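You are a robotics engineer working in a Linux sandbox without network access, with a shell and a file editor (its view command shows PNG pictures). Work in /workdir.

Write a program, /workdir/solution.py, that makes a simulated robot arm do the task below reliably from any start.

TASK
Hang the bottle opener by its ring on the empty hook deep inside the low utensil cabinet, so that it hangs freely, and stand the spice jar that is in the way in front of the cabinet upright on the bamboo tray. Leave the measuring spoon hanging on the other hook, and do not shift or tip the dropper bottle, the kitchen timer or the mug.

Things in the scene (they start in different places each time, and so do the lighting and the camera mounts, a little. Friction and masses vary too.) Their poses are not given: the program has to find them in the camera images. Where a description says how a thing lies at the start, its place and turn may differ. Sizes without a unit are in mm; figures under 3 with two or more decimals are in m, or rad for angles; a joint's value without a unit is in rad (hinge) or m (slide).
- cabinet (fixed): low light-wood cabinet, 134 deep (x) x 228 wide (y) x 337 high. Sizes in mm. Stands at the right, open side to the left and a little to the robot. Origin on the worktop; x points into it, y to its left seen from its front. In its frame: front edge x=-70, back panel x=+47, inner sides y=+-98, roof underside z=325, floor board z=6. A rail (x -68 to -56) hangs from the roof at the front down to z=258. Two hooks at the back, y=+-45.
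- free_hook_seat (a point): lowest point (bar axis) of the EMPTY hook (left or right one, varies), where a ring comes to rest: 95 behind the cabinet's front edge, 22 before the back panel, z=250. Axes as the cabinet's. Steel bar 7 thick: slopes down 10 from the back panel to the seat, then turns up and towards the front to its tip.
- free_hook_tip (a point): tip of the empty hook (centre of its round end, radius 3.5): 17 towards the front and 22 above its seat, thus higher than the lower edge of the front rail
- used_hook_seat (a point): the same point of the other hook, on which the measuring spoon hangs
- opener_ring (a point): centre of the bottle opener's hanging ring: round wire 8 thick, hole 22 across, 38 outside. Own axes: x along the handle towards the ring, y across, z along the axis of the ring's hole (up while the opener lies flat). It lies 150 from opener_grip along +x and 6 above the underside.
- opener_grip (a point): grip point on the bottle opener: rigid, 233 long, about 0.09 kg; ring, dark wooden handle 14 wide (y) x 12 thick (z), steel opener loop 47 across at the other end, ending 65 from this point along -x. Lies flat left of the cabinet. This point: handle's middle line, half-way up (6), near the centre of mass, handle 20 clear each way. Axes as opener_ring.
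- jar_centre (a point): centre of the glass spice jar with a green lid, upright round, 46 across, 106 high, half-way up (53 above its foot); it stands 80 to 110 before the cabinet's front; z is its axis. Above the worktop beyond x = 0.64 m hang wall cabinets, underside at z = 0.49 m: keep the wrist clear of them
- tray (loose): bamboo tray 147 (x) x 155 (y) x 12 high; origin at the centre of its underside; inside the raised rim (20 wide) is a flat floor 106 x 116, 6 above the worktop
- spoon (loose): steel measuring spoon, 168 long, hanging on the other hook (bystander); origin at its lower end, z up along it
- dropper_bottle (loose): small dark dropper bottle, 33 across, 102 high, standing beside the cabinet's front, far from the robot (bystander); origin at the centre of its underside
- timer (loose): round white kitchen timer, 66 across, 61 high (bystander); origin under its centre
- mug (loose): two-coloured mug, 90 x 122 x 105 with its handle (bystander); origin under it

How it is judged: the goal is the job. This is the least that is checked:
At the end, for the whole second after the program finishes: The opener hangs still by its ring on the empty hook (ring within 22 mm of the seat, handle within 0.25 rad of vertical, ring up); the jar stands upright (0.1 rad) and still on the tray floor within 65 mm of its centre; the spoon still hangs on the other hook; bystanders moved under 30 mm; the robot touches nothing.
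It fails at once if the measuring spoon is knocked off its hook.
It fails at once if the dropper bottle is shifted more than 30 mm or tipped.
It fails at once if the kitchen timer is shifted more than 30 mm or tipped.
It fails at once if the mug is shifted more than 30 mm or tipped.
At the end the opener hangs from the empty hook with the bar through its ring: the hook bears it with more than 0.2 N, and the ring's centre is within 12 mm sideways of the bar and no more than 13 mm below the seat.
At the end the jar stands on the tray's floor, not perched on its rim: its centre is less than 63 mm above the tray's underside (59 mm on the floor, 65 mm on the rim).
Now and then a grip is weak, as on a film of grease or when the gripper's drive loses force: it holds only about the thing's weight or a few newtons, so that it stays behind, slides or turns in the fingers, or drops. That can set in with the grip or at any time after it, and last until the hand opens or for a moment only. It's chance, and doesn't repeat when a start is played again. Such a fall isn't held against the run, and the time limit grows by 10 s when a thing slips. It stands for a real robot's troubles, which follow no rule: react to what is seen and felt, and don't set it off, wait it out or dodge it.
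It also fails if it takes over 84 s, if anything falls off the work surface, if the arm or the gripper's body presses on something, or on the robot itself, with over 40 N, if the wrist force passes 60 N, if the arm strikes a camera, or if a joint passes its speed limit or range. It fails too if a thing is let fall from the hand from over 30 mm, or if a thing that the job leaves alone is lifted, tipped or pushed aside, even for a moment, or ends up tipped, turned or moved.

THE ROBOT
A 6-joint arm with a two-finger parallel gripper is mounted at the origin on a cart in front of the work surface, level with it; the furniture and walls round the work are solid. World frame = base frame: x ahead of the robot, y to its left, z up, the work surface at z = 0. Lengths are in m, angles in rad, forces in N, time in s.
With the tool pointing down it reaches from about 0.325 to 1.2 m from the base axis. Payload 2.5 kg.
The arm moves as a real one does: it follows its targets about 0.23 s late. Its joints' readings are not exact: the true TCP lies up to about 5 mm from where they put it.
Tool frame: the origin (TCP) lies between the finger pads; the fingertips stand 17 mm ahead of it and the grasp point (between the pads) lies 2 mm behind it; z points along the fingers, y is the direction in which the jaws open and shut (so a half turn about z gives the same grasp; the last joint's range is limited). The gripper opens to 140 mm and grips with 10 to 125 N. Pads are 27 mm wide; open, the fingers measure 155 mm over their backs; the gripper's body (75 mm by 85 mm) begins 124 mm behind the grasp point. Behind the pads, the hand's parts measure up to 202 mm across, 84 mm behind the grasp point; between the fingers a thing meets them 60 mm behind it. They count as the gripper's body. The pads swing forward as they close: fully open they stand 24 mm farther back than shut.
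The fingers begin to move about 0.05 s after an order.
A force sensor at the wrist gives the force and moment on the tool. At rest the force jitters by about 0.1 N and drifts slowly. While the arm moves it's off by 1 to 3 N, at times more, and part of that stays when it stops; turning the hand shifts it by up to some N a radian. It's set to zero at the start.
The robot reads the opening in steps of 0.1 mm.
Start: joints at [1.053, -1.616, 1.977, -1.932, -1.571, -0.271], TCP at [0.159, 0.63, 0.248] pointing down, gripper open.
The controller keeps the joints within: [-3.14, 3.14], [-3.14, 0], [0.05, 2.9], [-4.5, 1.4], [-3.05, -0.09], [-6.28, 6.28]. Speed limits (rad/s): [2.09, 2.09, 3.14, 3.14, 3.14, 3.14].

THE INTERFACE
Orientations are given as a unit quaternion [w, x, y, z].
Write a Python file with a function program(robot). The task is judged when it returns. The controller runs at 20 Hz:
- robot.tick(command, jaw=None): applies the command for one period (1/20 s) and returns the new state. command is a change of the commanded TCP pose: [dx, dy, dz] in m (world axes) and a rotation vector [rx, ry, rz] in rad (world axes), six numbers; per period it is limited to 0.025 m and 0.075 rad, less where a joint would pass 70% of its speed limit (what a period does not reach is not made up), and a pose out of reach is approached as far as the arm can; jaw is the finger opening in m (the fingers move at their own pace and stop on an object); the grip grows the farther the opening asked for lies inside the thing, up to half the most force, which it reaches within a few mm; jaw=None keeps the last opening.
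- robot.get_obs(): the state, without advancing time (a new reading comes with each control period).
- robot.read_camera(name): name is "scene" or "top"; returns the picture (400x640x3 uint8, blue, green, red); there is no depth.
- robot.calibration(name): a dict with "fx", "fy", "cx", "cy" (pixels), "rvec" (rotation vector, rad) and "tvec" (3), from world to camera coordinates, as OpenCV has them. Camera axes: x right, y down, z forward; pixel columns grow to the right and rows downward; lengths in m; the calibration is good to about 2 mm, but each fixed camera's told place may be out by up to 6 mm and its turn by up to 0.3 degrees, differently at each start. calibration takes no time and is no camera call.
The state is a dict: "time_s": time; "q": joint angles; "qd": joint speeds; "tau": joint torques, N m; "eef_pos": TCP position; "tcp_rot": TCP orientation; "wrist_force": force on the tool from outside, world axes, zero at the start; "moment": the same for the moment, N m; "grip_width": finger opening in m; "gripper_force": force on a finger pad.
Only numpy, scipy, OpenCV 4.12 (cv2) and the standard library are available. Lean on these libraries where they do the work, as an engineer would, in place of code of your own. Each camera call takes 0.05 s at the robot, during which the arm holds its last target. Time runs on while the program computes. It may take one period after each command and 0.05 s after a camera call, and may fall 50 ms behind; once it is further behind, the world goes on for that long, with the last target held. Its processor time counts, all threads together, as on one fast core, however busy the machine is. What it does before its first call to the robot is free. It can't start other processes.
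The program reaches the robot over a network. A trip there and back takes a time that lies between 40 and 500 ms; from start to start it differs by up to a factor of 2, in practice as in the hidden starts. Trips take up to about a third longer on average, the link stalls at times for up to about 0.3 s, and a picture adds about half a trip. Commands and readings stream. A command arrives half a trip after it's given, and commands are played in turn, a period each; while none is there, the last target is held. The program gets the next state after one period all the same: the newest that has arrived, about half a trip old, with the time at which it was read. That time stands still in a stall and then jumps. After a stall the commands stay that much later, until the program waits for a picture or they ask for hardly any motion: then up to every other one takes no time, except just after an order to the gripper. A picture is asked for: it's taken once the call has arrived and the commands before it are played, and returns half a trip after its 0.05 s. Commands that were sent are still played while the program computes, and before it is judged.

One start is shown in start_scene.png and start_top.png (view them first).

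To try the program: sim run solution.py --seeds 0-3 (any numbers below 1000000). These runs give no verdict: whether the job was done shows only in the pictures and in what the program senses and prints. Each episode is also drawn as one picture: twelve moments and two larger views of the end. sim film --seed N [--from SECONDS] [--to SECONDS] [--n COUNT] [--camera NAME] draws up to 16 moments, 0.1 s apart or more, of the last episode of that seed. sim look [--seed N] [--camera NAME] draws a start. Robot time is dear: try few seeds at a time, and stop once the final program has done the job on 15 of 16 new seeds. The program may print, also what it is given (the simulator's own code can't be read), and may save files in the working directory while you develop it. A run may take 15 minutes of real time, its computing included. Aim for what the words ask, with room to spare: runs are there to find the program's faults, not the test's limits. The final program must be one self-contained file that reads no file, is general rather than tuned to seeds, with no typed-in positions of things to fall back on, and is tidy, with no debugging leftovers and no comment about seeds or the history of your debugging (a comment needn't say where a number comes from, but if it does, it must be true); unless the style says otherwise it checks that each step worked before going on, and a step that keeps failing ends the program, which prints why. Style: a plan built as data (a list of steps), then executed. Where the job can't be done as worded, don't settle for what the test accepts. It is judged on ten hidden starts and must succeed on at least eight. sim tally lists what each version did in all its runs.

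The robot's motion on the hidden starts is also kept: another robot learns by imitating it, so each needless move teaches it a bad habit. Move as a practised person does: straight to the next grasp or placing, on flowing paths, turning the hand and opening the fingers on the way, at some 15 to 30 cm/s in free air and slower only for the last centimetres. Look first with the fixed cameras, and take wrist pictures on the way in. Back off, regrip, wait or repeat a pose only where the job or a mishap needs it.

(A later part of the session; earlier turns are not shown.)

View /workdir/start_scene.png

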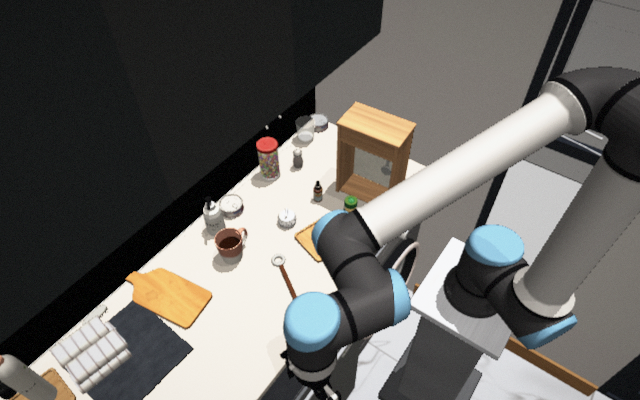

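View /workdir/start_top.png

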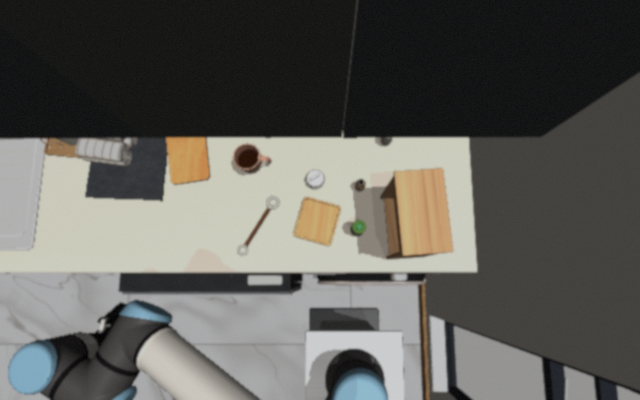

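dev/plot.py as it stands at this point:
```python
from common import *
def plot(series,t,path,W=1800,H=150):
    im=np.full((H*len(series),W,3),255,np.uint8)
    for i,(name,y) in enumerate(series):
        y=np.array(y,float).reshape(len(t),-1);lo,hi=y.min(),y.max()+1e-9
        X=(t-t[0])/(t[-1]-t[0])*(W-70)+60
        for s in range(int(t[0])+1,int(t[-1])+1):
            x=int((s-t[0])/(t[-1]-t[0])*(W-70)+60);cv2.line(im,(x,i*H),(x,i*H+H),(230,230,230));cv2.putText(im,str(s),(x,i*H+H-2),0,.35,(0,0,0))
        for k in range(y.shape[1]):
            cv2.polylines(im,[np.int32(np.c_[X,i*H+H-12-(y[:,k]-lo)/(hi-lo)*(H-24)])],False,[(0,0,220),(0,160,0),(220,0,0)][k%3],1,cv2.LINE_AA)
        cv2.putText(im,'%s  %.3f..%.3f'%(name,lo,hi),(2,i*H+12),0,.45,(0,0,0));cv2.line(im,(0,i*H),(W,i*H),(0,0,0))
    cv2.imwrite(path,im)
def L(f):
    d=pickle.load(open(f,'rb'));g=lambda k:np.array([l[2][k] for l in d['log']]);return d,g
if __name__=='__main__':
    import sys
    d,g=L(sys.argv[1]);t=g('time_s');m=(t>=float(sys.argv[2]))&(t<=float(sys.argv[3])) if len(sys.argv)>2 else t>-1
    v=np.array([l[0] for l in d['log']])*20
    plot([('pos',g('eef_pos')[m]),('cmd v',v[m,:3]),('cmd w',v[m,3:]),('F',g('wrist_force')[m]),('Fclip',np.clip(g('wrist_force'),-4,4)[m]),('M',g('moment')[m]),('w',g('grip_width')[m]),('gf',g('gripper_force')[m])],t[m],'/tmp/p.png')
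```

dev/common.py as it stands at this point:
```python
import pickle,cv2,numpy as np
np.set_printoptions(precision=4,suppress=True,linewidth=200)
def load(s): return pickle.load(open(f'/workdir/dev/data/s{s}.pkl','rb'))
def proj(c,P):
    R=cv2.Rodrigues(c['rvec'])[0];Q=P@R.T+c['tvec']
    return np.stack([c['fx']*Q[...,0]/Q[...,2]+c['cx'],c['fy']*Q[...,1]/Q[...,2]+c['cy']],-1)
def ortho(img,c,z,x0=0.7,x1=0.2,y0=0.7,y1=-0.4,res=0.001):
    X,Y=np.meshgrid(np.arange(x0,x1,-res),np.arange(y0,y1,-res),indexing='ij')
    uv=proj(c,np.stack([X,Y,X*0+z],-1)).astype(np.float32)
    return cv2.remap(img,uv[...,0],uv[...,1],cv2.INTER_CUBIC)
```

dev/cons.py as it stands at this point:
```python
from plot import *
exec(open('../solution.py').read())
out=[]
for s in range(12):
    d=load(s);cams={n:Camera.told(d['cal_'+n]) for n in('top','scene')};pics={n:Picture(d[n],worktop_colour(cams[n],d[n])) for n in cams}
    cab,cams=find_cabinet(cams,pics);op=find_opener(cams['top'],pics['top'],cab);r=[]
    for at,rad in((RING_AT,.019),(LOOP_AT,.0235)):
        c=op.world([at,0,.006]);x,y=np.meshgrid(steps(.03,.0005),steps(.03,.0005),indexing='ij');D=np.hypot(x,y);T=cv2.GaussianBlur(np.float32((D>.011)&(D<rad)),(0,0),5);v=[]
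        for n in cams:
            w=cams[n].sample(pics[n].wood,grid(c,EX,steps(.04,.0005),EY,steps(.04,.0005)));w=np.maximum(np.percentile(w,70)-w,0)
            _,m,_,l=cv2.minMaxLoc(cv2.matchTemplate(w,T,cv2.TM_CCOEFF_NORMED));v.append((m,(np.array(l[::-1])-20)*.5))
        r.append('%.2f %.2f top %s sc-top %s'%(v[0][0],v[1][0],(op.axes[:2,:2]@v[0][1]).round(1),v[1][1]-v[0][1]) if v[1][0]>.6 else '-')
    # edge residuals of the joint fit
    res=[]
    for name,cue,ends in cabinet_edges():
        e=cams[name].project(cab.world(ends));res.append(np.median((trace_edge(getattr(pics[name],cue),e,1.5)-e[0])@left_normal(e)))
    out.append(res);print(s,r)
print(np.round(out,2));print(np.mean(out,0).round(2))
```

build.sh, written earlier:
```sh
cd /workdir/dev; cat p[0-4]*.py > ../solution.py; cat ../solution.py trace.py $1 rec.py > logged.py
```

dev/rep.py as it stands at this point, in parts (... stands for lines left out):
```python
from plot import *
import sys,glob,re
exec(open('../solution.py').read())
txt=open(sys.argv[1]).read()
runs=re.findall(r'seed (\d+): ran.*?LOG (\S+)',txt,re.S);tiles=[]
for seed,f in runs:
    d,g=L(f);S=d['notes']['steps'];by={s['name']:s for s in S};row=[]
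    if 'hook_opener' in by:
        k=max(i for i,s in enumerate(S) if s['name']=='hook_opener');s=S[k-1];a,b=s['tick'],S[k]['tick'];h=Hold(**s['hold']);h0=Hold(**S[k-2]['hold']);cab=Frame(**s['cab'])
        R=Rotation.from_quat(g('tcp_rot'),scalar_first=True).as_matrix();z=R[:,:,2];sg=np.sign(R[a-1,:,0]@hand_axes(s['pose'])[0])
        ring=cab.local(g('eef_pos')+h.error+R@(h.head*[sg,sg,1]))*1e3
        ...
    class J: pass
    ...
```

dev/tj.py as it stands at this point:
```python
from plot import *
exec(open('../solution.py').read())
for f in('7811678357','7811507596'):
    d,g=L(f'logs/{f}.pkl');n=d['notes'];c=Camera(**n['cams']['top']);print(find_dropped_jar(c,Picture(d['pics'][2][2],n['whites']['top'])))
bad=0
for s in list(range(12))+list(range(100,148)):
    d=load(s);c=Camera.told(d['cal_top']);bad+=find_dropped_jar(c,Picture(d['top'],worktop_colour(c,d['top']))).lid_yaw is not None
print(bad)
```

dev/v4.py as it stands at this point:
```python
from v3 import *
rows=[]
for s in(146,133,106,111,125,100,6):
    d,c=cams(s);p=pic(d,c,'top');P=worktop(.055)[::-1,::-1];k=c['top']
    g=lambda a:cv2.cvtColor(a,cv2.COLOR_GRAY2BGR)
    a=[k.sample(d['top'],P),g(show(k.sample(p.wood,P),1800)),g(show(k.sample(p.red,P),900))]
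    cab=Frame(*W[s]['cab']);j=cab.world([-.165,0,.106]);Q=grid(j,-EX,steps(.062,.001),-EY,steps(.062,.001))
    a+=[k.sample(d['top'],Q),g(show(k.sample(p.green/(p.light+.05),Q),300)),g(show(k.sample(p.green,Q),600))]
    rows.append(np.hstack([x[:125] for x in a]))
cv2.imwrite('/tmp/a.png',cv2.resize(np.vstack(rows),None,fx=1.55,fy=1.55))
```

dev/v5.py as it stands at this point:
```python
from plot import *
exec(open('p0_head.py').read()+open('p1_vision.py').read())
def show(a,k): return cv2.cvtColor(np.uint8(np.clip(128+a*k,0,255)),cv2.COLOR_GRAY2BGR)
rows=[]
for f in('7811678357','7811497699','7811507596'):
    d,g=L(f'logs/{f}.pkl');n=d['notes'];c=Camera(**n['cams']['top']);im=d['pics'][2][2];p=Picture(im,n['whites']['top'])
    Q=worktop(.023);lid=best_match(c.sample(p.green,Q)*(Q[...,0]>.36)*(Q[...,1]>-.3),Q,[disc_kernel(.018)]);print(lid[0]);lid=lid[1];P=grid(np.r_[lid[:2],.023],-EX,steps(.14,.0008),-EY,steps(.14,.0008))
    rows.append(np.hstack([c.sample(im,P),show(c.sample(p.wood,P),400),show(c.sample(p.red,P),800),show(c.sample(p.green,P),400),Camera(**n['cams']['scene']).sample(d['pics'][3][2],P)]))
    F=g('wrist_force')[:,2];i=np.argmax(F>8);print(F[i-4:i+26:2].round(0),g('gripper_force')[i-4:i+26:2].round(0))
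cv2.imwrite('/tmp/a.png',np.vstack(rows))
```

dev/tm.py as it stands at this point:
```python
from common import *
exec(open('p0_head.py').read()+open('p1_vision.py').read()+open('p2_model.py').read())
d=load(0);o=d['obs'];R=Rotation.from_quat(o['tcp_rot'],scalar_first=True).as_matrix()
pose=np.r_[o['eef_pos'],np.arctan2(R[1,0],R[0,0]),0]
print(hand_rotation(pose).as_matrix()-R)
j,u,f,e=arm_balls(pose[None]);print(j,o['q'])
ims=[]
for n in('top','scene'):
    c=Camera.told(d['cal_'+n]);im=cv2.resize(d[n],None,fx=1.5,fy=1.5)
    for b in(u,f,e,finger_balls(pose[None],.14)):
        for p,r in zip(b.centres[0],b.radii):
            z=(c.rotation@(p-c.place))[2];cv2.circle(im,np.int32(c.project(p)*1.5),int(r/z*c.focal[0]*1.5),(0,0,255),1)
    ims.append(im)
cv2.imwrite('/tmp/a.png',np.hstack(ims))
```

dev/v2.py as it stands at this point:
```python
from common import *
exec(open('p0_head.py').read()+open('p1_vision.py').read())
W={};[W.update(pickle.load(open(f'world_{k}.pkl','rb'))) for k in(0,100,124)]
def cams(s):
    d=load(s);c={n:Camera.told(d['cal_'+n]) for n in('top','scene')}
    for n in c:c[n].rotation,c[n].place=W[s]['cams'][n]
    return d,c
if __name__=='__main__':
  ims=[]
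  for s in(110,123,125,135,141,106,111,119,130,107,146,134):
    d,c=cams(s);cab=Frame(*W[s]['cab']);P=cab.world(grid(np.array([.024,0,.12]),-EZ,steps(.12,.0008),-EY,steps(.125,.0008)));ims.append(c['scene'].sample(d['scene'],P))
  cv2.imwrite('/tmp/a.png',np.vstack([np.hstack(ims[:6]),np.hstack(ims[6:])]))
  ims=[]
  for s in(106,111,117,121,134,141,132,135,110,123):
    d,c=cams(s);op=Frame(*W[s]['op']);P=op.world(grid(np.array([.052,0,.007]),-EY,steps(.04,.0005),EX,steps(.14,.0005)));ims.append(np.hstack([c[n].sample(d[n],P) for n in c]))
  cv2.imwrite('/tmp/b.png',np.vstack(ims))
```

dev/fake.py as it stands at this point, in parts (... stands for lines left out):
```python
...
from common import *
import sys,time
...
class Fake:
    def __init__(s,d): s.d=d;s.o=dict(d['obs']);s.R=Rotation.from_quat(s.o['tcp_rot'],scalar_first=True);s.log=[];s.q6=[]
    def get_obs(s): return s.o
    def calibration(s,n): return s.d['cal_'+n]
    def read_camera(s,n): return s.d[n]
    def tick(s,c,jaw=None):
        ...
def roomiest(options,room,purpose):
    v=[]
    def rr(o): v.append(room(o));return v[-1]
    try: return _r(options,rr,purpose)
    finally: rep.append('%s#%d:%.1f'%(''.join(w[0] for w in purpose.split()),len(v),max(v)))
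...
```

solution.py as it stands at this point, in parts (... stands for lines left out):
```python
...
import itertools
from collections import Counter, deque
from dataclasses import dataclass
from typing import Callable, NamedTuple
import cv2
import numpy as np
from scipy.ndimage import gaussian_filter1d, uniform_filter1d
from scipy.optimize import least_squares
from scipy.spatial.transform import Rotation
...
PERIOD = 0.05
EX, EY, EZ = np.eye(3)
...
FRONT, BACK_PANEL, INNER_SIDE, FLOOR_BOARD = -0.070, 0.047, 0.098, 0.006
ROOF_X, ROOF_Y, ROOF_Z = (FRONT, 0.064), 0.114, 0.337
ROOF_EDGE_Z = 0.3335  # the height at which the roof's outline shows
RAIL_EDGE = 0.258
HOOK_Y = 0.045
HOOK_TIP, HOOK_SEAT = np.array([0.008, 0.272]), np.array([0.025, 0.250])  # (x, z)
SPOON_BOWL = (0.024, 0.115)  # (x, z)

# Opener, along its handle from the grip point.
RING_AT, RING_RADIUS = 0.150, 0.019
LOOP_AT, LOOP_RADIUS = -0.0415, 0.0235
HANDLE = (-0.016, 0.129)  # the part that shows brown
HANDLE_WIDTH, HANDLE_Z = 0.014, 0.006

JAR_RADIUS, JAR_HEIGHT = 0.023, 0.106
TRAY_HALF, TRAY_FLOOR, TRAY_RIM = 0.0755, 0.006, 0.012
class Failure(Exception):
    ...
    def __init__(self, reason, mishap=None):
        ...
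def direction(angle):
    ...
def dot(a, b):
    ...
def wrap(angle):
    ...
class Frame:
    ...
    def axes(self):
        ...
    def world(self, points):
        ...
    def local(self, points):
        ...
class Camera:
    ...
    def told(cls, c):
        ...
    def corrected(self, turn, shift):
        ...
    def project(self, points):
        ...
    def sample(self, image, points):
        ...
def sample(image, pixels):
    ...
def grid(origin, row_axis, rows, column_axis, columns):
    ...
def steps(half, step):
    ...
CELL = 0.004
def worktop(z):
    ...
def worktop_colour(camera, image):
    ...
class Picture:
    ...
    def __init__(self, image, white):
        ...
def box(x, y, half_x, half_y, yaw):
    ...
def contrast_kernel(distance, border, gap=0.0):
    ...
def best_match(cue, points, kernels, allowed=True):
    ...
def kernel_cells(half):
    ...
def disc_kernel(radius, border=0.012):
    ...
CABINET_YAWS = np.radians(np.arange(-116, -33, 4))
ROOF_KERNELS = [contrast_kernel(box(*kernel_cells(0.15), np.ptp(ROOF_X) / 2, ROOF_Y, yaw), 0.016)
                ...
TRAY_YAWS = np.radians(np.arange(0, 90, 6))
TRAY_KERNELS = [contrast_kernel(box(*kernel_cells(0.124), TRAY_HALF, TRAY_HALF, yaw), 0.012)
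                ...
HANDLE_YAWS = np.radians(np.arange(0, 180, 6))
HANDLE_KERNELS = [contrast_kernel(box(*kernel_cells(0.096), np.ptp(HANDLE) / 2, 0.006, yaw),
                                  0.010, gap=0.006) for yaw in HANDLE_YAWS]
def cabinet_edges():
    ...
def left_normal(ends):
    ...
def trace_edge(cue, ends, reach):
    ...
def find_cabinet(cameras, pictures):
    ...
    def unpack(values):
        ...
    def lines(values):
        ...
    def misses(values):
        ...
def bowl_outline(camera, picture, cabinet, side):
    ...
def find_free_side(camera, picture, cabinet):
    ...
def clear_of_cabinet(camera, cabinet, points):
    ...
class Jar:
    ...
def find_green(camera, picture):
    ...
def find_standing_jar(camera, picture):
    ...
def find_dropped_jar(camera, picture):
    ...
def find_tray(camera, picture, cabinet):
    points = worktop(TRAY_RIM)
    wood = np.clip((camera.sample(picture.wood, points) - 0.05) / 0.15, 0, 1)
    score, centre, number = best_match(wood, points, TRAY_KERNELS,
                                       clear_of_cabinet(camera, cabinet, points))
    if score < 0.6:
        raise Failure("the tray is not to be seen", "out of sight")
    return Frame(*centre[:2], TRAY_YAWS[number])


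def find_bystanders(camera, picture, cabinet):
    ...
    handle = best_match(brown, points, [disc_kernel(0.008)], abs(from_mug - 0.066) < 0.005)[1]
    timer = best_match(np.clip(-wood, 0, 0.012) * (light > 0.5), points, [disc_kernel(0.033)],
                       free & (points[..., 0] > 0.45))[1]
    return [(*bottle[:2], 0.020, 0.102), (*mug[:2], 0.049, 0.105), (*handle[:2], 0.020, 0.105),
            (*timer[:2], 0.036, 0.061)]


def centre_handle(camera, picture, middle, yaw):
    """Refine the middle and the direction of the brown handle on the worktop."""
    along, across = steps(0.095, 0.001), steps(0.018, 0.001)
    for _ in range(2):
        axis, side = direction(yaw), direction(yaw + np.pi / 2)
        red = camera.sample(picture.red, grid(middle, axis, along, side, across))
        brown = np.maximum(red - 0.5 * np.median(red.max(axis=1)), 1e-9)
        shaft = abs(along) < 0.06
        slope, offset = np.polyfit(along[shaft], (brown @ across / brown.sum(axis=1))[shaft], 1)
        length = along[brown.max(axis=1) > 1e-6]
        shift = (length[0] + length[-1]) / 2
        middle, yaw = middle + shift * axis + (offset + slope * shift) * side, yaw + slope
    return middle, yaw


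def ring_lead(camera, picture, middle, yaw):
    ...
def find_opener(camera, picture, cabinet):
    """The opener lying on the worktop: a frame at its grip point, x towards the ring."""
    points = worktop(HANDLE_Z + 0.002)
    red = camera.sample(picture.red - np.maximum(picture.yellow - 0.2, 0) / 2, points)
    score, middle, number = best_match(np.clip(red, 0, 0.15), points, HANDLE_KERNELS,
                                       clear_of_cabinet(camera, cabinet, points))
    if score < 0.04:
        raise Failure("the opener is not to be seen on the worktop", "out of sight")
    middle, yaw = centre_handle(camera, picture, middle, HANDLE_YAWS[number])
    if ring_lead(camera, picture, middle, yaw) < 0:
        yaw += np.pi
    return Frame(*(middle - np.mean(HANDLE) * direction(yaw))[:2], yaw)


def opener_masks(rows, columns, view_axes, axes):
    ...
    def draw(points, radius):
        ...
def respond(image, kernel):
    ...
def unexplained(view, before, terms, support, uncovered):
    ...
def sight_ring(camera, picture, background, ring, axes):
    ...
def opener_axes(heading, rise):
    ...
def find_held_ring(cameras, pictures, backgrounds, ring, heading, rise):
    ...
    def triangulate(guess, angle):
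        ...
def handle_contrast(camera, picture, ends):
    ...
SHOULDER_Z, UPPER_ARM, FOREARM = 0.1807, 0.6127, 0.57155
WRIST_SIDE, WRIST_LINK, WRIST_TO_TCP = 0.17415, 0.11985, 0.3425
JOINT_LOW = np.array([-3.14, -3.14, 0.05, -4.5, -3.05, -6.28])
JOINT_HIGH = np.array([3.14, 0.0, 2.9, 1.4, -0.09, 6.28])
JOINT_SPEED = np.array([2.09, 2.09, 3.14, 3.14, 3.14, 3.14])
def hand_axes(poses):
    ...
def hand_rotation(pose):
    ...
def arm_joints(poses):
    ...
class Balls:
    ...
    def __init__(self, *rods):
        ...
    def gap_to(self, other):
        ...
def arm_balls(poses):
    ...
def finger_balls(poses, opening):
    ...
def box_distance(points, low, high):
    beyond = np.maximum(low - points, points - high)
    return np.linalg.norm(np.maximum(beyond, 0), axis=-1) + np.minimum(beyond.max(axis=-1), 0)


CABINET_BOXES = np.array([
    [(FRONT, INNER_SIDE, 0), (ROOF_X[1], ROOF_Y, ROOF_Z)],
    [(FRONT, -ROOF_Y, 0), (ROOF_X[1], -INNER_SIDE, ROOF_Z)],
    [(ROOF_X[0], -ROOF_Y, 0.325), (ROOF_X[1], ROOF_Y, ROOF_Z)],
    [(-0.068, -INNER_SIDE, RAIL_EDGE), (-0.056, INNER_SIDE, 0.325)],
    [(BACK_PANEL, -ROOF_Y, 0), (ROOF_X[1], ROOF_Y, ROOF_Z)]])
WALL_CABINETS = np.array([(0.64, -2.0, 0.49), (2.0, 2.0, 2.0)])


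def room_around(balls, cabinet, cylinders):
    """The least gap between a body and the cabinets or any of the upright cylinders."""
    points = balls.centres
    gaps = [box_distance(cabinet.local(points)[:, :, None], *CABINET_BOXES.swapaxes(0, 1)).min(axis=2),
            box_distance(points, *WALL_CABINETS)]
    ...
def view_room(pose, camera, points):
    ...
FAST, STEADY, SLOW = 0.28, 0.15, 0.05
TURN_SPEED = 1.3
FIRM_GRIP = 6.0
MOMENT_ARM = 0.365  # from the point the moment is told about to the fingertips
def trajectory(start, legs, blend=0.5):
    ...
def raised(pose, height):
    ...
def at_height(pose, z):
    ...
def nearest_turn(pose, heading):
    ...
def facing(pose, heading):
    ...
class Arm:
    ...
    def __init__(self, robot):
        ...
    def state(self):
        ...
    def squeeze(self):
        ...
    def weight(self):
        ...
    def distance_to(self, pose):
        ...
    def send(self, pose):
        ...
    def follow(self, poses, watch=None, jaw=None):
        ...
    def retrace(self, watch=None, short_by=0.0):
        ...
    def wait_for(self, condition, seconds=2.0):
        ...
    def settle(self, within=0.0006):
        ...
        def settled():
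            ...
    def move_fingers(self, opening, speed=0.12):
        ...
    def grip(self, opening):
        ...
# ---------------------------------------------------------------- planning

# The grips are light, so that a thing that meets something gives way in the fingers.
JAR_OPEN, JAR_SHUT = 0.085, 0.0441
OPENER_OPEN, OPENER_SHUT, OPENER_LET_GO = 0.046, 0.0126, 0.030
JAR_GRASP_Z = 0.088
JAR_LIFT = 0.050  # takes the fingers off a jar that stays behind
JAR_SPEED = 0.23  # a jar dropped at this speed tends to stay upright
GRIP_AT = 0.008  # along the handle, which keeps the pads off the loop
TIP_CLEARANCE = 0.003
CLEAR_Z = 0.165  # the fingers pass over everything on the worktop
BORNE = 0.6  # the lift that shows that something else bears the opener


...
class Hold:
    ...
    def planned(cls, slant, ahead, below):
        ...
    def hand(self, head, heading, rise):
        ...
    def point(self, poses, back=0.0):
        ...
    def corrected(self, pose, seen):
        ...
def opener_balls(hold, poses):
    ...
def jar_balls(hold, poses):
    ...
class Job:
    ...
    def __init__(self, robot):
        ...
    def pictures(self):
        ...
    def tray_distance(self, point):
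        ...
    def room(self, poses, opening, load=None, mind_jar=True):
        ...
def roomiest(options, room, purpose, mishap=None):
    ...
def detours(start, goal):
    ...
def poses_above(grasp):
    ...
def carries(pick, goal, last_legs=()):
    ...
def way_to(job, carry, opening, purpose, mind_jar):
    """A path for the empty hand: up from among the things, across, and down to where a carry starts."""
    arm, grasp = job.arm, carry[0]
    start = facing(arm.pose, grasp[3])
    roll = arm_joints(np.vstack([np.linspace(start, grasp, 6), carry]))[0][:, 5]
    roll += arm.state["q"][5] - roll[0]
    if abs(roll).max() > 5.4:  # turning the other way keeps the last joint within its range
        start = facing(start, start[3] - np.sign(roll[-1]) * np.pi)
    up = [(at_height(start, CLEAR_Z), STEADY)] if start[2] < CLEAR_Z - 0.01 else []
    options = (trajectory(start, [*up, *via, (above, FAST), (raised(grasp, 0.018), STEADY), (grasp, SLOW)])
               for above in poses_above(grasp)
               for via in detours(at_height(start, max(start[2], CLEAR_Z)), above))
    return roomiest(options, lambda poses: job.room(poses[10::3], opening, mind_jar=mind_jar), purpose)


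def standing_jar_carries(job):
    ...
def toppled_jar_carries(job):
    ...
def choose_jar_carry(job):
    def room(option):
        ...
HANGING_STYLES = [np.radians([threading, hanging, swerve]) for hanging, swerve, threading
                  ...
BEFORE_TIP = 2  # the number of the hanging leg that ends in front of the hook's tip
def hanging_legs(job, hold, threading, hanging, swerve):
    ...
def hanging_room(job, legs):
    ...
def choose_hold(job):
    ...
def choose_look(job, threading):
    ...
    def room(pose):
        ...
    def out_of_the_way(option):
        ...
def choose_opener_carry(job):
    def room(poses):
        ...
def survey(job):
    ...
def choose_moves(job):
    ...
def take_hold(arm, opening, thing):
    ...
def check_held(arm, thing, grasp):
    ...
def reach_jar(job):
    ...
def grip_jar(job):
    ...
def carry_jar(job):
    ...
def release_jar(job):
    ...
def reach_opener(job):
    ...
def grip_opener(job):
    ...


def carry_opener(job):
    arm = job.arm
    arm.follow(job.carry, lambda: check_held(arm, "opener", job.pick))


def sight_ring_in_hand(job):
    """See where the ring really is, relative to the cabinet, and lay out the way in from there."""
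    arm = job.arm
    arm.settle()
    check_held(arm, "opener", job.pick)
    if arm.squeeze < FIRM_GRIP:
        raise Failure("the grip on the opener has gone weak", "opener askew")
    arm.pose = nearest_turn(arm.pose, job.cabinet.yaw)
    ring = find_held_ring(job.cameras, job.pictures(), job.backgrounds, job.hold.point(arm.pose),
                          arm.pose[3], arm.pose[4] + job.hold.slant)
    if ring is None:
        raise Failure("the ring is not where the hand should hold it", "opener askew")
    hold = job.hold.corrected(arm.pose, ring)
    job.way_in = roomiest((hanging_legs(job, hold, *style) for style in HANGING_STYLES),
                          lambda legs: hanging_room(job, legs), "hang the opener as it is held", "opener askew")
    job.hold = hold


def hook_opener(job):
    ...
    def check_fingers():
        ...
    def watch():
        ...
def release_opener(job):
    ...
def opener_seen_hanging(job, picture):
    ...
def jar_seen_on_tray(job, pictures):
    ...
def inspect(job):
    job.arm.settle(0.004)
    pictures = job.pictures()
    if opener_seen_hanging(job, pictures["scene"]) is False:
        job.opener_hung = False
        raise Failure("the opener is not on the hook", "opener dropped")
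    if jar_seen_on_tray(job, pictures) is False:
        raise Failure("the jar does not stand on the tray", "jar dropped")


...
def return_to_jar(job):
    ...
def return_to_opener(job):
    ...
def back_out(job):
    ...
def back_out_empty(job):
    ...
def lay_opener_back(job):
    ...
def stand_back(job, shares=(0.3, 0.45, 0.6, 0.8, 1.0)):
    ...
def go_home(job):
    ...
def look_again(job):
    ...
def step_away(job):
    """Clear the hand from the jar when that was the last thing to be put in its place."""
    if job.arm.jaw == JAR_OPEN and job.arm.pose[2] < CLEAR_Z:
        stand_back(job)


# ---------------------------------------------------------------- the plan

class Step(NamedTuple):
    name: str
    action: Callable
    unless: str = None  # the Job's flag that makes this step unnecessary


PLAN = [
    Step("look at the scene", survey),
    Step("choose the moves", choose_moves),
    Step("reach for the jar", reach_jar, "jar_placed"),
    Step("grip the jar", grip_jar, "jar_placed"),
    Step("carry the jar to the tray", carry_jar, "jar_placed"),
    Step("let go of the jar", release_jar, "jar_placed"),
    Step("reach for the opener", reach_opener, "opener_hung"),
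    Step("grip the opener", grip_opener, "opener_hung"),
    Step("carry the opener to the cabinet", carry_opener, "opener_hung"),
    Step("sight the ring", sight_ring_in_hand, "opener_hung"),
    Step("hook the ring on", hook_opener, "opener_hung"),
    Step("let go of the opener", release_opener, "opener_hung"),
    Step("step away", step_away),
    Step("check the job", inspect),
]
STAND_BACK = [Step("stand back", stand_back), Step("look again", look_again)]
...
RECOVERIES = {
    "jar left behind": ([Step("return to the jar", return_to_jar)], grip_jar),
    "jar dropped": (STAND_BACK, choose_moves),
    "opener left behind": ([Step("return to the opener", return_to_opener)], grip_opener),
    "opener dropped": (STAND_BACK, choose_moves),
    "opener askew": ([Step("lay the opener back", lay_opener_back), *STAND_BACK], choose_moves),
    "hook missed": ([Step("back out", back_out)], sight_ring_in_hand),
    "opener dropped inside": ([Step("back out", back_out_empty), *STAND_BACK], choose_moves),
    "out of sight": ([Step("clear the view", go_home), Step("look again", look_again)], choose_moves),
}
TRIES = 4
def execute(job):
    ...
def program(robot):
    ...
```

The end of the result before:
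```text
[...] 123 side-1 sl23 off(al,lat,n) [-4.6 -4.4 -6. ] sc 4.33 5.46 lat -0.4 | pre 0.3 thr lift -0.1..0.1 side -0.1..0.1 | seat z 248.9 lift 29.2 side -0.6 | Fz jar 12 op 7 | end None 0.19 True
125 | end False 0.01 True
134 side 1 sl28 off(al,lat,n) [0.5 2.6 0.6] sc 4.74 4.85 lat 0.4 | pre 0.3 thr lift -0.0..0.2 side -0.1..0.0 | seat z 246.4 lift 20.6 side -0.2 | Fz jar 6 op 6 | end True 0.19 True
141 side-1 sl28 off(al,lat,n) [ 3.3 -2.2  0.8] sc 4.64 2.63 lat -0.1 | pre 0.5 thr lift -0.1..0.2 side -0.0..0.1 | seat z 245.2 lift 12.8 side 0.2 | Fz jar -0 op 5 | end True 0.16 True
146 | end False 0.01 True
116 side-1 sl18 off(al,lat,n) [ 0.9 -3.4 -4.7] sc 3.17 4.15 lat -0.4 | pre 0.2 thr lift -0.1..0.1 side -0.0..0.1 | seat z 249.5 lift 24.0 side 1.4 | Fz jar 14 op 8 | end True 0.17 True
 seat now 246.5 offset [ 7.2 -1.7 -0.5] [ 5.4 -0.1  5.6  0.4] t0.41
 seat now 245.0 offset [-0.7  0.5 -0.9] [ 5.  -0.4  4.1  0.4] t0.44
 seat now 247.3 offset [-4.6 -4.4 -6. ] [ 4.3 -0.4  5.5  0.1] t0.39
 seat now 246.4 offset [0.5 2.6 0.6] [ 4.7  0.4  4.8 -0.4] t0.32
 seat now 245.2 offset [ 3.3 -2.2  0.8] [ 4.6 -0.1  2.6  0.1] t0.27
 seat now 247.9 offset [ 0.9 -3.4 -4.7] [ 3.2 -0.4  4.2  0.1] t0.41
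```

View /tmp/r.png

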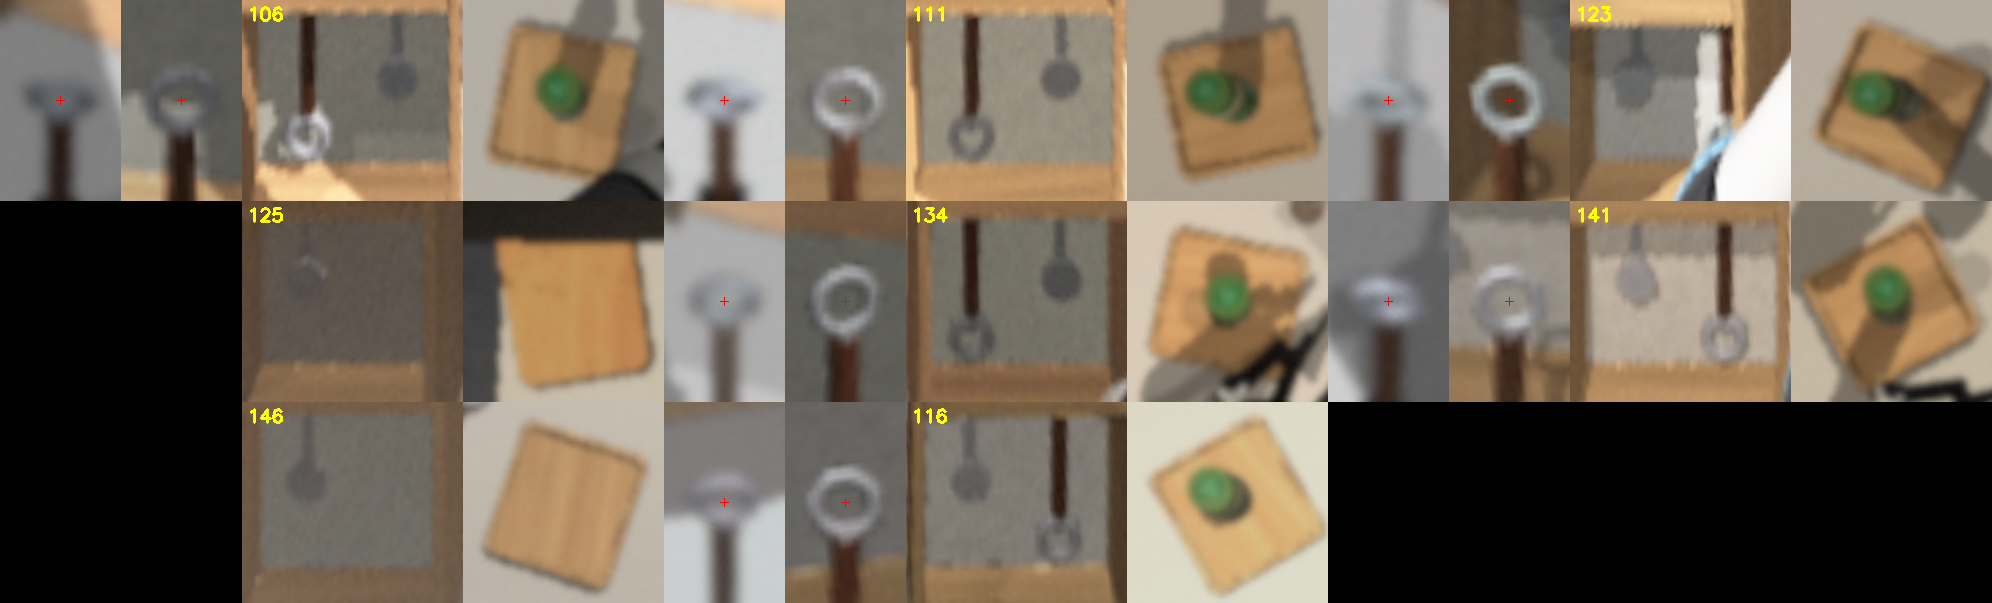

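```bash
cd /workdir/dev; cat > addstart.py <<'E'
# turn logged runs into offline test starts
from plot import *
import sys,re
for seed,f in re.findall(r'seed (\d+): ran.*?LOG (\S+)',open(sys.argv[1]).read(),re.S):
    d,g=L(f);o=dict(obs=d['obs'],cal_top=d['cal_top'],cal_scene=d['cal_scene'],**{p[0]:p[2] for p in d['pics'][:2]})
    pickle.dump(o,open(f'data/s{seed}.pkl','wb'))
E
cp data/s146.pkl data/s1146.pkl; cp data/s125.pkl data/s1125.pkl; python3 addstart.py /tmp/run.txt; cat > v6.py <<'E'
from common import *
exec(open('../solution.py').read())
rows=[]
for s in(146,125,138,135):
    d=load(s);cams={n:Camera.told(d['cal_'+n]) for n in('top','scene')};pics={n:Picture(d[n],worktop_colour(cams[n],d[n])) for n in cams}
    cab,cams=find_cabinet(cams,pics);c,p=cams['top'],pics['top'];print(cab,find_opener(c,p,cab),find_tray(c,p,cab),find_standing_jar(c,p),np.round(find_bystanders(c,p,cab),2)[:,:2].ravel())
    P=worktop(.008)[::-1,::-1];g=lambda a:cv2.cvtColor(np.uint8(np.clip(a,0,1)*255),cv2.COLOR_GRAY2BGR)
    rows.append(np.hstack([c.sample(d['top'],P),g(c.sample(p.red-np.maximum(p.yellow-.2,0)/2,P)/.15),g(c.sample(p.red,P)/.15)]))
cv2.imwrite('/tmp/a.png',cv2.resize(np.vstack(rows),None,fx=2,fy=2))
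E
python3 v6.py
```

View /tmp/a.png

```text
Frame(x=np.float64(0.5385571894912645), y=np.float64(-0.29571778203566057), yaw=np.float64(-1.3607046396816724)) Frame(x=np.float64(0.7798105735788431), y=np.float64(0.53948518601912), yaw=np.float64(1.573864846190528)) Frame(x=np.float64(0.4520000000000001), y=np.float64(0.25200000000000067), yaw=np.float64(1.2566370614359172)) Jar(x=np.float64(0.48073338545739003), y=np.float64(-0.1400195465207189), lid_yaw=None) [ 0.65 -0.15  0.71  0.32  0.71  0.25  0.65  0.1 ]
Frame(x=np.float64(0.536909957958511), y=np.float64(-0.23733635398751296), yaw=np.float64(-1.4009391868008423)) Frame(x=np.float64(0.7773992085817266), y=np.float64(0.5320467744830456), yaw=np.float64(1.5591174755458885)) Frame(x=np.float64(0.7160000000000004), y=np.float64(0.576000000000001), yaw=np.float64(0.10471975511965978)) Jar(x=np.float64(0.5031364806866955), y=np.float64(-0.06079055793991376), lid_yaw=None) [ 0.65 -0.08  0.69  0.36  0.69  0.29  0.65  0.1 ]
Frame(x=np.float64(0.5560337390640013), y=np.float64(-0.24027202493760796), yaw=np.float64(-0.8701227311911903)) Frame(x=np.float64(0.527958327953386), y=np.float64(0.09701917291181995), yaw=np.float64(1.4584686185972005)) Frame(x=np.float64(0.48000000000000015), y=np.float64(0.4280000000000008), yaw=np.float64(1.4660765716752369)) Jar(x=np.float64(0.45924979457682896), y=np.float64(-0.11735168447000792), lid_yaw=None) [ 0.6  -0.07  0.74  0.33  0.74  0.26  0.69  0.06]
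Frame(x=np.float64(0.5337573379443296), y=np.float64(-0.26879441351751615), yaw=np.float64(-1.2940882092826413)) Frame(x=np.float64(0.48789613019098044), y=np.float64(0.4554001026131744), yaw=np.float64(4.771862762250702)) Frame(x=np.float64(0.5280000000000002), y=np.float64(0.0640000000000005), yaw=np.float64(1.4660765716752369)) Jar(x=np.float64(0.4587078907435511), y=np.float64(-0.12150151745068245), lid_yaw=None) [ 0.64 -0.11  0.72  0.36  0.73  0.29  0.66  0.11]
```

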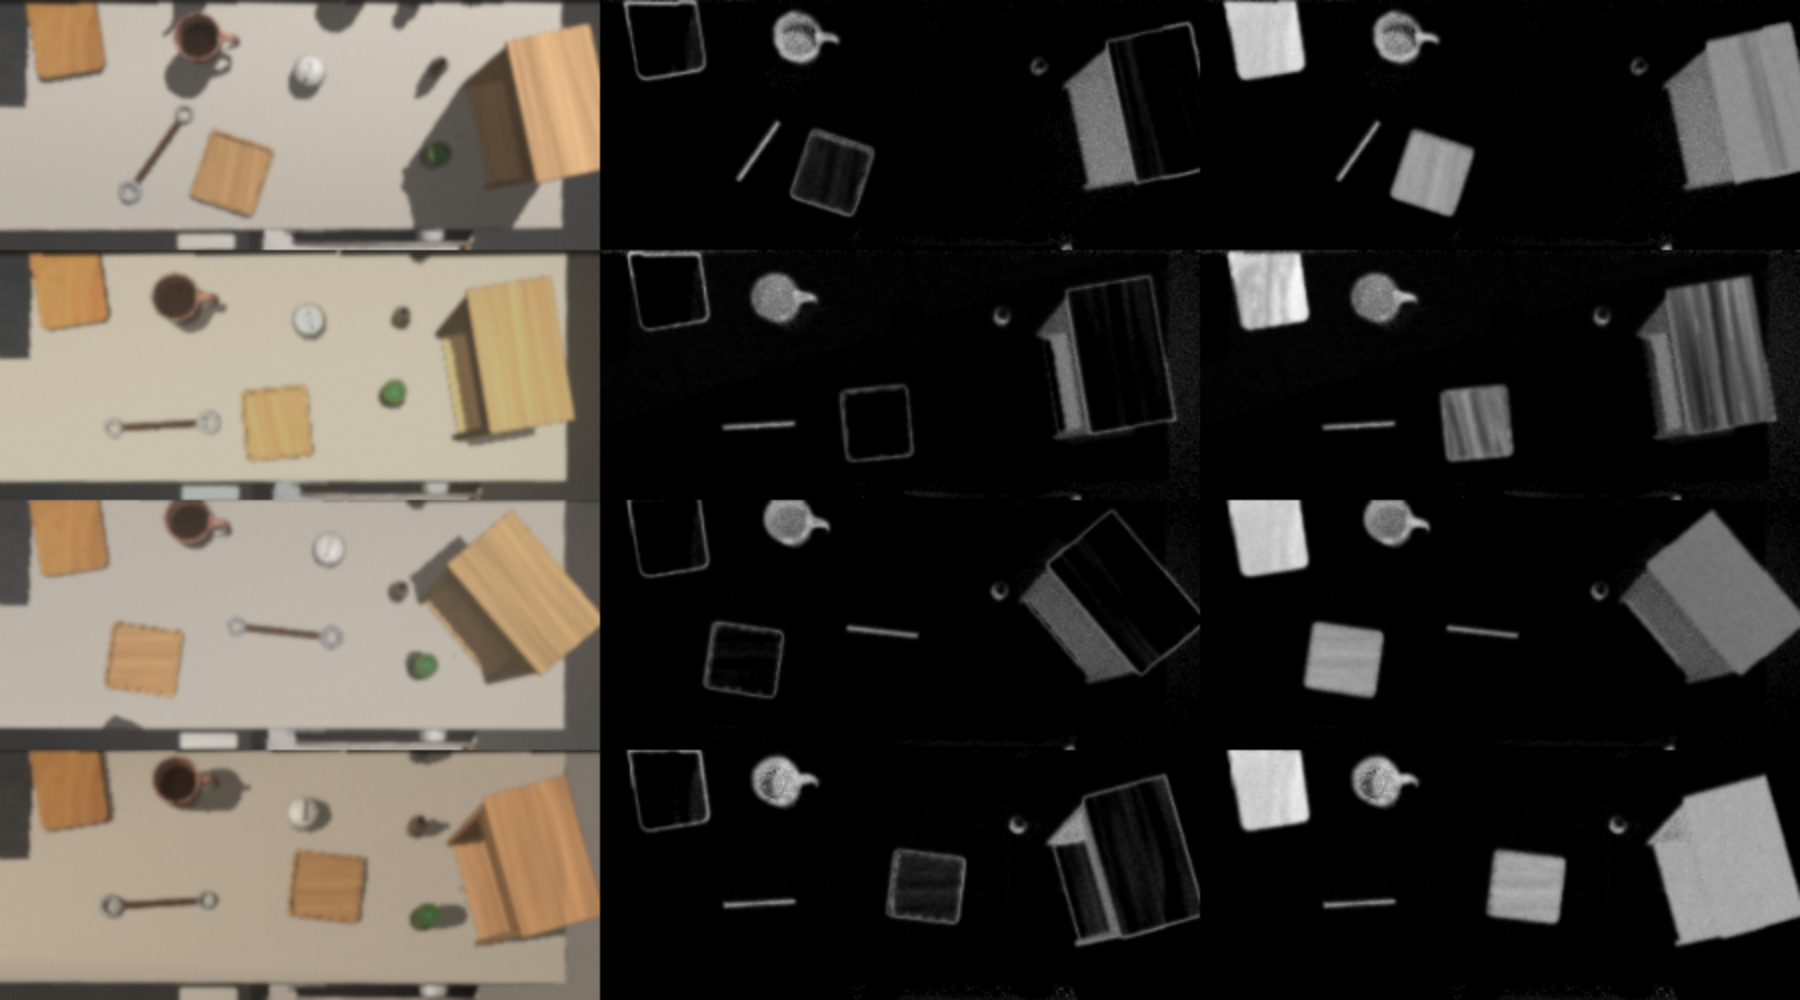

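```bash
cd /workdir/dev; python3 - <<'E'
s=open('p1_vision.py').read()
a=s.index("    red = camera.sample(picture.red - np.maximum(picture.yellow");b=s.index("    if score < 0.04:")
s=s[:a]+'''    wider = cv2.getStructuringElement(cv2.MORPH_ELLIPSE, (7, 7))
    redder = cv2.morphologyEx(camera.sample(picture.red, points), cv2.MORPH_TOPHAT, wider)
    darker = cv2.morphologyEx(np.log(camera.sample(picture.light, points) + 0.05), cv2.MORPH_BLACKHAT, wider)
    score, middle, number = best_match(np.minimum(redder / 0.08, darker / 0.3).clip(0, 1), points,
                                       HANDLE_KERNELS, clear_of_cabinet(camera, cabinet, points))
'''+s[b:].replace("    if score < 0.04:","    if score < 0.3:")
s=s.replace("(camera.sample(picture.wood, points) - 0.05) / 0.15","(camera.sample(picture.wood, points) - 0.04) / 0.1")
s=s.replace('''    score, centre, number = best_match(wood, points, TRAY_KERNELS,
                                       clear_of_cabinet(camera, cabinet, points))''','''    within_reach = clear_of_cabinet(camera, cabinet, points) & (points[..., 0] < WALL_CABINETS[0, 0])
    score, centre, number = best_match(wood, points, TRAY_KERNELS, within_reach)''')
open('p1_vision.py','w').write(s)
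s=open('p2_model.py').read();w="WALL_CABINETS = np.array([(0.64, -2.0, 0.49), (2.0, 2.0, 2.0)])\n";s=s.replace(w,"");open('p2_model.py','w').write(s)
s=open('p0_head.py').read();s=s.replace("\n# Opener, along","\n"+w.replace("\n","  # opposite corners, in the world\n")+"\n# Opener, along");open('p0_head.py','w').write(s)
E
sh build.sh; cat > margins.py <<'E'
from common import *
import sys,glob,re
exec(open('../solution.py').read())
_bm=best_match;sc=[]
def best_match(cue,points,kernels,allowed=True):
    r=_bm(cue,points,kernels,allowed);r2=_bm(cue,points,kernels,allowed&(np.linalg.norm(points-r[1],axis=-1)>.11)) if len(kernels)>1 or len(sc)==1 else [0];sc.append((r[0],r2[0]));return r
A=[];seeds=sorted(int(re.findall(r's(\d+)',f)[0]) for f in glob.glob('data/s*.pkl'));OLD={};[OLD.update(pickle.load(open(f'world_{k}.pkl','rb'))) for k in(0,100,124)]
for s in seeds:
    d=load(s);sc.clear();cams={n:Camera.told(d['cal_'+n]) for n in('top','scene')};pics={n:Picture(d[n],worktop_colour(cams[n],d[n])) for n in cams}
    cab,cams=find_cabinet(cams,pics);c,p=cams['top'],pics['top'];find_standing_jar(c,p);t=find_tray(c,p,cab);op=find_opener(c,p,cab)
    sp=sorted(bowl_outline(cams['scene'],pics['scene'],cab,k) for k in(1,-1))
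    A.append([*np.ravel(sc),sp[1],sp[0],ring_lead(c,p,op.world([np.mean(HANDLE),0,.008]),op.yaw),t.x])
    if s in OLD and (np.hypot(op.x-OLD[s]['op'][0],op.y-OLD[s]['op'][1])>.02): print('differs',s)
A=np.array(A);print(len(A),'cab 2nd | lid 2nd | tray 2nd | opener 2nd | spoon other | lead | tray x');print(A.min(0).round(3));print(A.max(0).round(3));print(np.array(seeds)[A.argmin(0)]);print(np.array(seeds)[A.argmax(0)])
E
OMP_NUM_THREADS=1 python3 margins.py
```

```text
62 cab 2nd | lid 2nd | tray 2nd | opener 2nd | spoon other | lead | tray x
[0.626 0.237 0.135 0.001 0.823 0.095 0.583 0.137 0.065 0.    0.21  0.428]
[0.928 0.342 0.305 0.013 0.869 0.212 0.961 0.265 0.323 0.021 1.528 0.572]
[ 135  123 1146  117  136  117  138 1125 1125    7  114    3]
[113 104 130 145 123 109 123 125   1 135   1 109]
```

```bash
cd /workdir/dev; python3 - <<'E'
s=open('p1_vision.py').read()
a=s.index("def centre_handle");b=s.index("        shaft = abs(along)")
s=s[:a]+'''def brown_ridge(camera, picture, points, wider):
    """How much redder and darker than their surroundings things narrower than a shape are."""
    redder = cv2.morphologyEx(camera.sample(picture.red, points), cv2.MORPH_TOPHAT, wider)
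    darker = cv2.morphologyEx(np.log(camera.sample(picture.light, points) + 0.05), cv2.MORPH_BLACKHAT, wider)
    return np.minimum(redder / 0.08, darker / 0.3)


def centre_handle(camera, picture, middle, yaw):
    """Refine the middle and the direction of the brown handle on the worktop."""
    along, across = steps(0.095, 0.001), steps(0.022, 0.001)
    for _ in range(2):
        axis, side = direction(yaw), direction(yaw + np.pi / 2)
        ridge = brown_ridge(camera, picture, grid(middle, axis, along, side, across), np.ones((1, 27)))
        brown = np.maximum(ridge - 0.5 * np.median(ridge.max(axis=1)), 1e-9)
'''+s[b:]
a=s.index("    wider = cv2.getStructuringElement");b=s.index("    if score < 0.3:")
s=s[:a]+'''    ridge = brown_ridge(camera, picture, points, cv2.getStructuringElement(cv2.MORPH_ELLIPSE, (7, 7)))
    score, middle, number = best_match(ridge.clip(0, 1), points, HANDLE_KERNELS,
                                       clear_of_cabinet(camera, cabinet, points))
'''+s[b:]
s=s.replace("slope, offset = np.polyfit(along[shaft], (brown @ across / brown.sum(axis=1))[shaft], 1)","slope, offset = np.polyfit(along[shaft], (brown @ across / brown.sum(axis=1))[shaft], 1,\n                                   w=brown.sum(axis=1)[shaft])")
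open('p1_vision.py','w').write(s)
E
sh build.sh; export OMP_NUM_THREADS=1; python3 cons.py | grep -v '^ *\[' | head -4; python3 margins.py
cat > fake.py <<'E'
# offline dry run: a perfect kinematic robot that replays captured start pictures
from common import *
import sys,time,glob,re
exec(open('../solution.py').read())
class Fake:
    def __init__(s,d): s.d=d;s.o=dict(d['obs']);s.R=Rotation.from_quat(s.o['tcp_rot'],scalar_first=True);s.log=[]
    def get_obs(s): return s.o
    def calibration(s,n): return s.d['cal_'+n]
    def read_camera(s,n): return s.d[n]
    def tick(s,c,jaw=None):
        o=dict(s.o);o['eef_pos']=o['eef_pos']+c[:3];s.R=Rotation.from_rotvec(c[3:])*s.R;o['time_s']+=.05;o['grip_width']=jaw;o['tcp_rot']=s.R.as_quat(scalar_first=True)
        o['gripper_force']=14. if abs(jaw-JAR_SHUT)<1e-5 or abs(jaw-OPENER_SHUT)<1e-5 else 0.
        M=s.R.as_matrix();h=np.arctan2(M[0,1],-M[1,1]);p=np.r_[o['eef_pos'],h,np.arctan2(M[:,2]@direction(h),-M[2,2])]
        q=arm_joints(p[None])[0][0];q[5]=s.o['q'][5]+wrap(q[5]-s.o['q'][5]);o['qd']=(q-s.o['q'])*20;o['q']=q
        o['moment']=np.cross(EZ,M[:,2])*(2.8-2*(job.way_in is not None and np.linalg.norm(o['eef_pos']-job.way_in[-1][0][:3])<.001))
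        s.o=o;s.log.append((c,o));return o
find_held_ring=lambda c,p,b,ring,h,r:ring
_r=roomiest;rep=[]
def roomiest(options,room,purpose,mishap=None):
    v=[]
    def rr(o): v.append(room(o));return v[-1]
    try: return _r(options,rr,purpose)
    finally: rep.append('%s#%d:%.1f'%(purpose,len(v),max(v)))
if __name__=='__main__':
  seeds=sorted(int(re.findall(r's(\d+)',f)[0]) for f in glob.glob('data/s*.pkl'))[int(sys.argv[1])::4];T=[]
  for s in seeds:
   for sd in(1,-1):
    find_free_side=lambda *a:sd
    r=Fake(load(s));job=Job(r);rep.clear();ts=[];err=''
    try:
        for st in PLAN[:-1]:
            t=time.process_time();st.action(job);ts.append(time.process_time()-t)
    except Failure as e: print(s,sd,'FAIL',e,rep);continue
    c=np.array([l[0] for l in r.log]);q=np.array([l[1]['q'] for l in r.log]);qd=(abs(np.array([l[1]['qd'] for l in r.log])[1:])/JOINT_SPEED).max();w=np.linalg.norm(c[:,3:],axis=1).max()
    low=[x for x in rep if float(x.split(':')[1])<.9];T.append(r.o['time_s'])
    if low or qd>.62 or w>.072 or abs(q[:,5]).max()>5.6 or ts[1]>.8: print(s,sd,'sl%.0f'%np.degrees(job.hold.slant),'q6 %.1f qd%.2f w%.3f'%(abs(q[:,5]).max(),qd,w),low,'cpu %.2f'%ts[1])
  print('T',min(T),max(T))
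E
for k in 0 1 2 3; do python3 fake.py $k > /tmp/o$k & done; wait; cat /tmp/o[0-3]
```

```text
0 ['0.97 0.67 top [-0.9  0.6] sc-top [2. 1.]', '0.97 0.88 top [-2.1 -0.2] sc-top [ 1. -3.]']
1 ['0.96 0.69 top [0. 0.] sc-top [ 1.5 -7.5]', '0.96 0.71 top [-1.5 -0.4] sc-top [ 1.5 -6. ]']
2 ['-', '-']
3 ['0.94 0.73 top [-0.4  0.3] sc-top [ 0. -1.]', '-']
62 cab 2nd | lid 2nd | tray 2nd | opener 2nd | spoon other | lead | tray x
[0.626 0.237 0.135 0.001 0.823 0.095 0.583 0.137 0.065 0.    0.22  0.428]
[0.928 0.342 0.305 0.013 0.869 0.212 0.961 0.265 0.323 0.021 1.495 0.572]
[ 135  123 1146  117  136  117  138 1125 1125    7  114    3]
[113 104 130 145 123 109 123 125   1 135 104 109]
128 1 sl28 q6 2.6 qd0.54 w0.065 [] cpu 0.89
T 18.250000000000124 21.150000000000166
9 1 sl28 q6 5.9 qd0.58 w0.065 [] cpu 0.09
125 1 sl28 q6 5.8 qd0.55 w0.065 [] cpu 0.14
T 17.700000000000117 21.300000000000168
2 1 sl28 q6 5.8 qd0.55 w0.065 [] cpu 0.23
142 1 sl28 q6 5.8 qd0.58 w0.065 [] cpu 0.11
T 18.00000000000012 21.300000000000168
7 1 sl12 q6 2.1 qd0.42 w0.065 ['show the ring to the cameras#48:0.5'] cpu 0.43
7 -1 sl12 q6 2.1 qd0.43 w0.065 ['show the ring to the cameras#48:0.7'] cpu 0.18
139 1 sl12 q6 2.3 qd0.54 w0.065 ['grasp the opener and hang it#96:0.7', 'reach the opener#75:0.8'] cpu 0.51
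139 -1 sl12 q6 2.3 qd0.56 w0.065 ['grasp the opener and hang it#96:0.7', 'reach the opener#75:0.8'] cpu 0.35
T 18.60000000000013 21.800000000000175
```

```bash
cd /workdir/dev; sed -i 's/abs(roll).max() > 5.4/abs(roll).max() > 5.2/' p4_job.py; sh build.sh; cat > fault.py <<'E'


# ---- development only: fault injection
_w0=_wrap;CUR=dict(name='',n=0,done=False,on=0)
def _wrap(step):
    act=_w0(step)
    def a(job):
        CUR.update(name=step.action.__name__,n=0)
        if FAULT[0]=='topple' and CUR['name']=='carry_jar' and not CUR['done']:
            CUR['done']=True;arm=job.arm;s=arm.pose;p=job.tray.world([0,0,0])+[0,.03,0] if FAULT[1] else np.r_[.43,job.jar.y+.06,0]
            g=facing(np.r_[p[:2],.095,np.pi/2+FAULT[2],.6],s[3])
            arm.follow(trajectory(s,[(raised(s,.05),STEADY),(raised(g,.04),FAST),(g,STEADY)]));arm.settle(.002);arm.move_fingers(.085,.3);arm.wait_for(lambda:False,.3)
            raise Failure('injected topple','jar dropped')
        act(job)
        if FAULT[0]=='miss' and CUR['name']=='sight_ring_in_hand' and not CUR['done']:
            CUR['done']=True;d=np.r_[np.array(FAULT[1])@job.cabinet.axes*[1,1,1],0,0];job.way_in=[(p+d,v) for p,v in job.way_in]
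    return a
_J=Job
class Job(_J):
    def __init__(s,robot):
        t=robot.tick
        def tick(c,jaw=None):
            CUR['n']+=1
            if FAULT[0] in('jaw','weak') and not CUR['done'] and CUR['name']==FAULT[1] and CUR['n']>=FAULT[2]: CUR.update(done=True,on=FAULT[4],jaw=jaw)
            if CUR['on'] and jaw!=CUR['jaw']: CUR['on']=0
            if CUR['on']:
                CUR['on']-=1
                if FAULT[0]=='weak': return dict(t(c,jaw),gripper_force=3.)
                jaw=FAULT[3]
            return t(c,jaw)
        robot.tick=tick;_J.__init__(s,robot)
E
cat > f.sh <<'E'
# usage: f.sh name seed 'FAULT tuple'
cd /workdir/dev; (cat ../solution.py trace.py fault.py; echo "FAULT=$3"; cat rec.py) > fault_$1.py; cd ..; sim run dev/fault_$1.py --seeds $2 > /tmp/f_$1.txt; echo "== $1 $3"; grep -v -e printed -e ' run$' /tmp/f_$1.txt | sed 's/peaks.*: {/{/'
E
sh f.sh a 125 "('jaw','carry_jar',2,.0455,999)"; sh f.sh b 146 "('jaw','carry_jar',22,.047,999)"; sh f.sh c 7 "('topple',1,0.)"; sh f.sh d 3 "('jaw','carry_opener',28,.016,999)"; sh f.sh e 6 "('weak','carry_opener',30,0,999)"; sh f.sh f 8 "('miss',(0,-.026,0))"
```

```text
== a ('jaw','carry_jar',2,.0455,999)
seed 125: ran (26.86 s, 0.28 s of it while the program computed)
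  {'wrist_N': 26.12, 'joint_speed': 0.42}
    5.8 s, carry the jar to the tray: the jar stayed behind
    25.2 s: the jar is on the tray and the opener on its hook.
    LOG /workdir/dev/logs/8670861696.pkl
seed 125 drawn, picture: /workdir/pics/film_31_125.png
== b ('jaw','carry_jar',22,.047,999)
seed 146: ran (11.12 s, 1.09 s of it while the program computed)
  {'wrist_N': 5.39, 'joint_speed': 0.35}
    6.5 s, carry the jar to the tray: the jar slipped from the fingers
    8.7 s, reach for the jar: there is no clear way to reach the jar
    Giving up: the job is not done.
    LOG /workdir/dev/logs/8727872759.pkl
seed 146 drawn, picture: /workdir/pics/film_32_146.png
== c ('topple',1,0.)
seed 7: ran (20.82 s, 0.49 s of it while the program computed)
  {'wrist_N': 12.66, 'joint_speed': 0.38}
    8.6 s, carry the jar to the tray: injected topple
    14.6 s, grip the jar: the grip on the jar is weak
    16.2 s, grip the jar: the grip on the jar is weak
    17.8 s, grip the jar: the grip on the jar is weak
    19.4 s, grip the jar: the grip on the jar is weak
    Giving up: the job is not done.
    LOG /workdir/dev/logs/8751362084.pkl
seed 7 drawn, picture: /workdir/pics/film_33_7.png
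== d ('jaw','carry_opener',28,.016,999)
seed 3: ran (16.23 s, 0.51 s of it while the program computed)
  {'wrist_N': 7.37, 'joint_speed': 0.36}
    12.6 s, carry the opener to the cabinet: the opener slipped from the fingers
    14.4 s, choose the moves: there is no clear way to grasp the opener and hang it
    Giving up: the job is not done.
    LOG /workdir/dev/logs/8796434397.pkl
seed 3 drawn, picture: /workdir/pics/film_34_3.png
== e ('weak','carry_opener',30,0,999)
seed 6: ran (39.12 s, 0.4 s of it while the program computed)
  {'wrist_N': 18.89, 'joint_speed': 0.45}
    16.0 s, sight the ring: the grip on the opener has gone weak
    37.5 s: the jar is on the tray and the opener on its hook.
    LOG /workdir/dev/logs/8845481432.pkl
seed 6 drawn, picture: /workdir/pics/film_35_6.png
== f ('miss',(0,-.026,0))
seed 8: ran (37.85 s, 0.31 s of it while the program computed)
  {'wrist_N': 16.06, 'joint_speed': 0.48}
    22.2 s, hook the ring on: the hook does not bear the opener
    36.2 s: the jar is on the tray and the opener on its hook.
    LOG /workdir/dev/logs/8975003726.pkl
seed 8 drawn, picture: /workdir/pics/film_36_8.png
```

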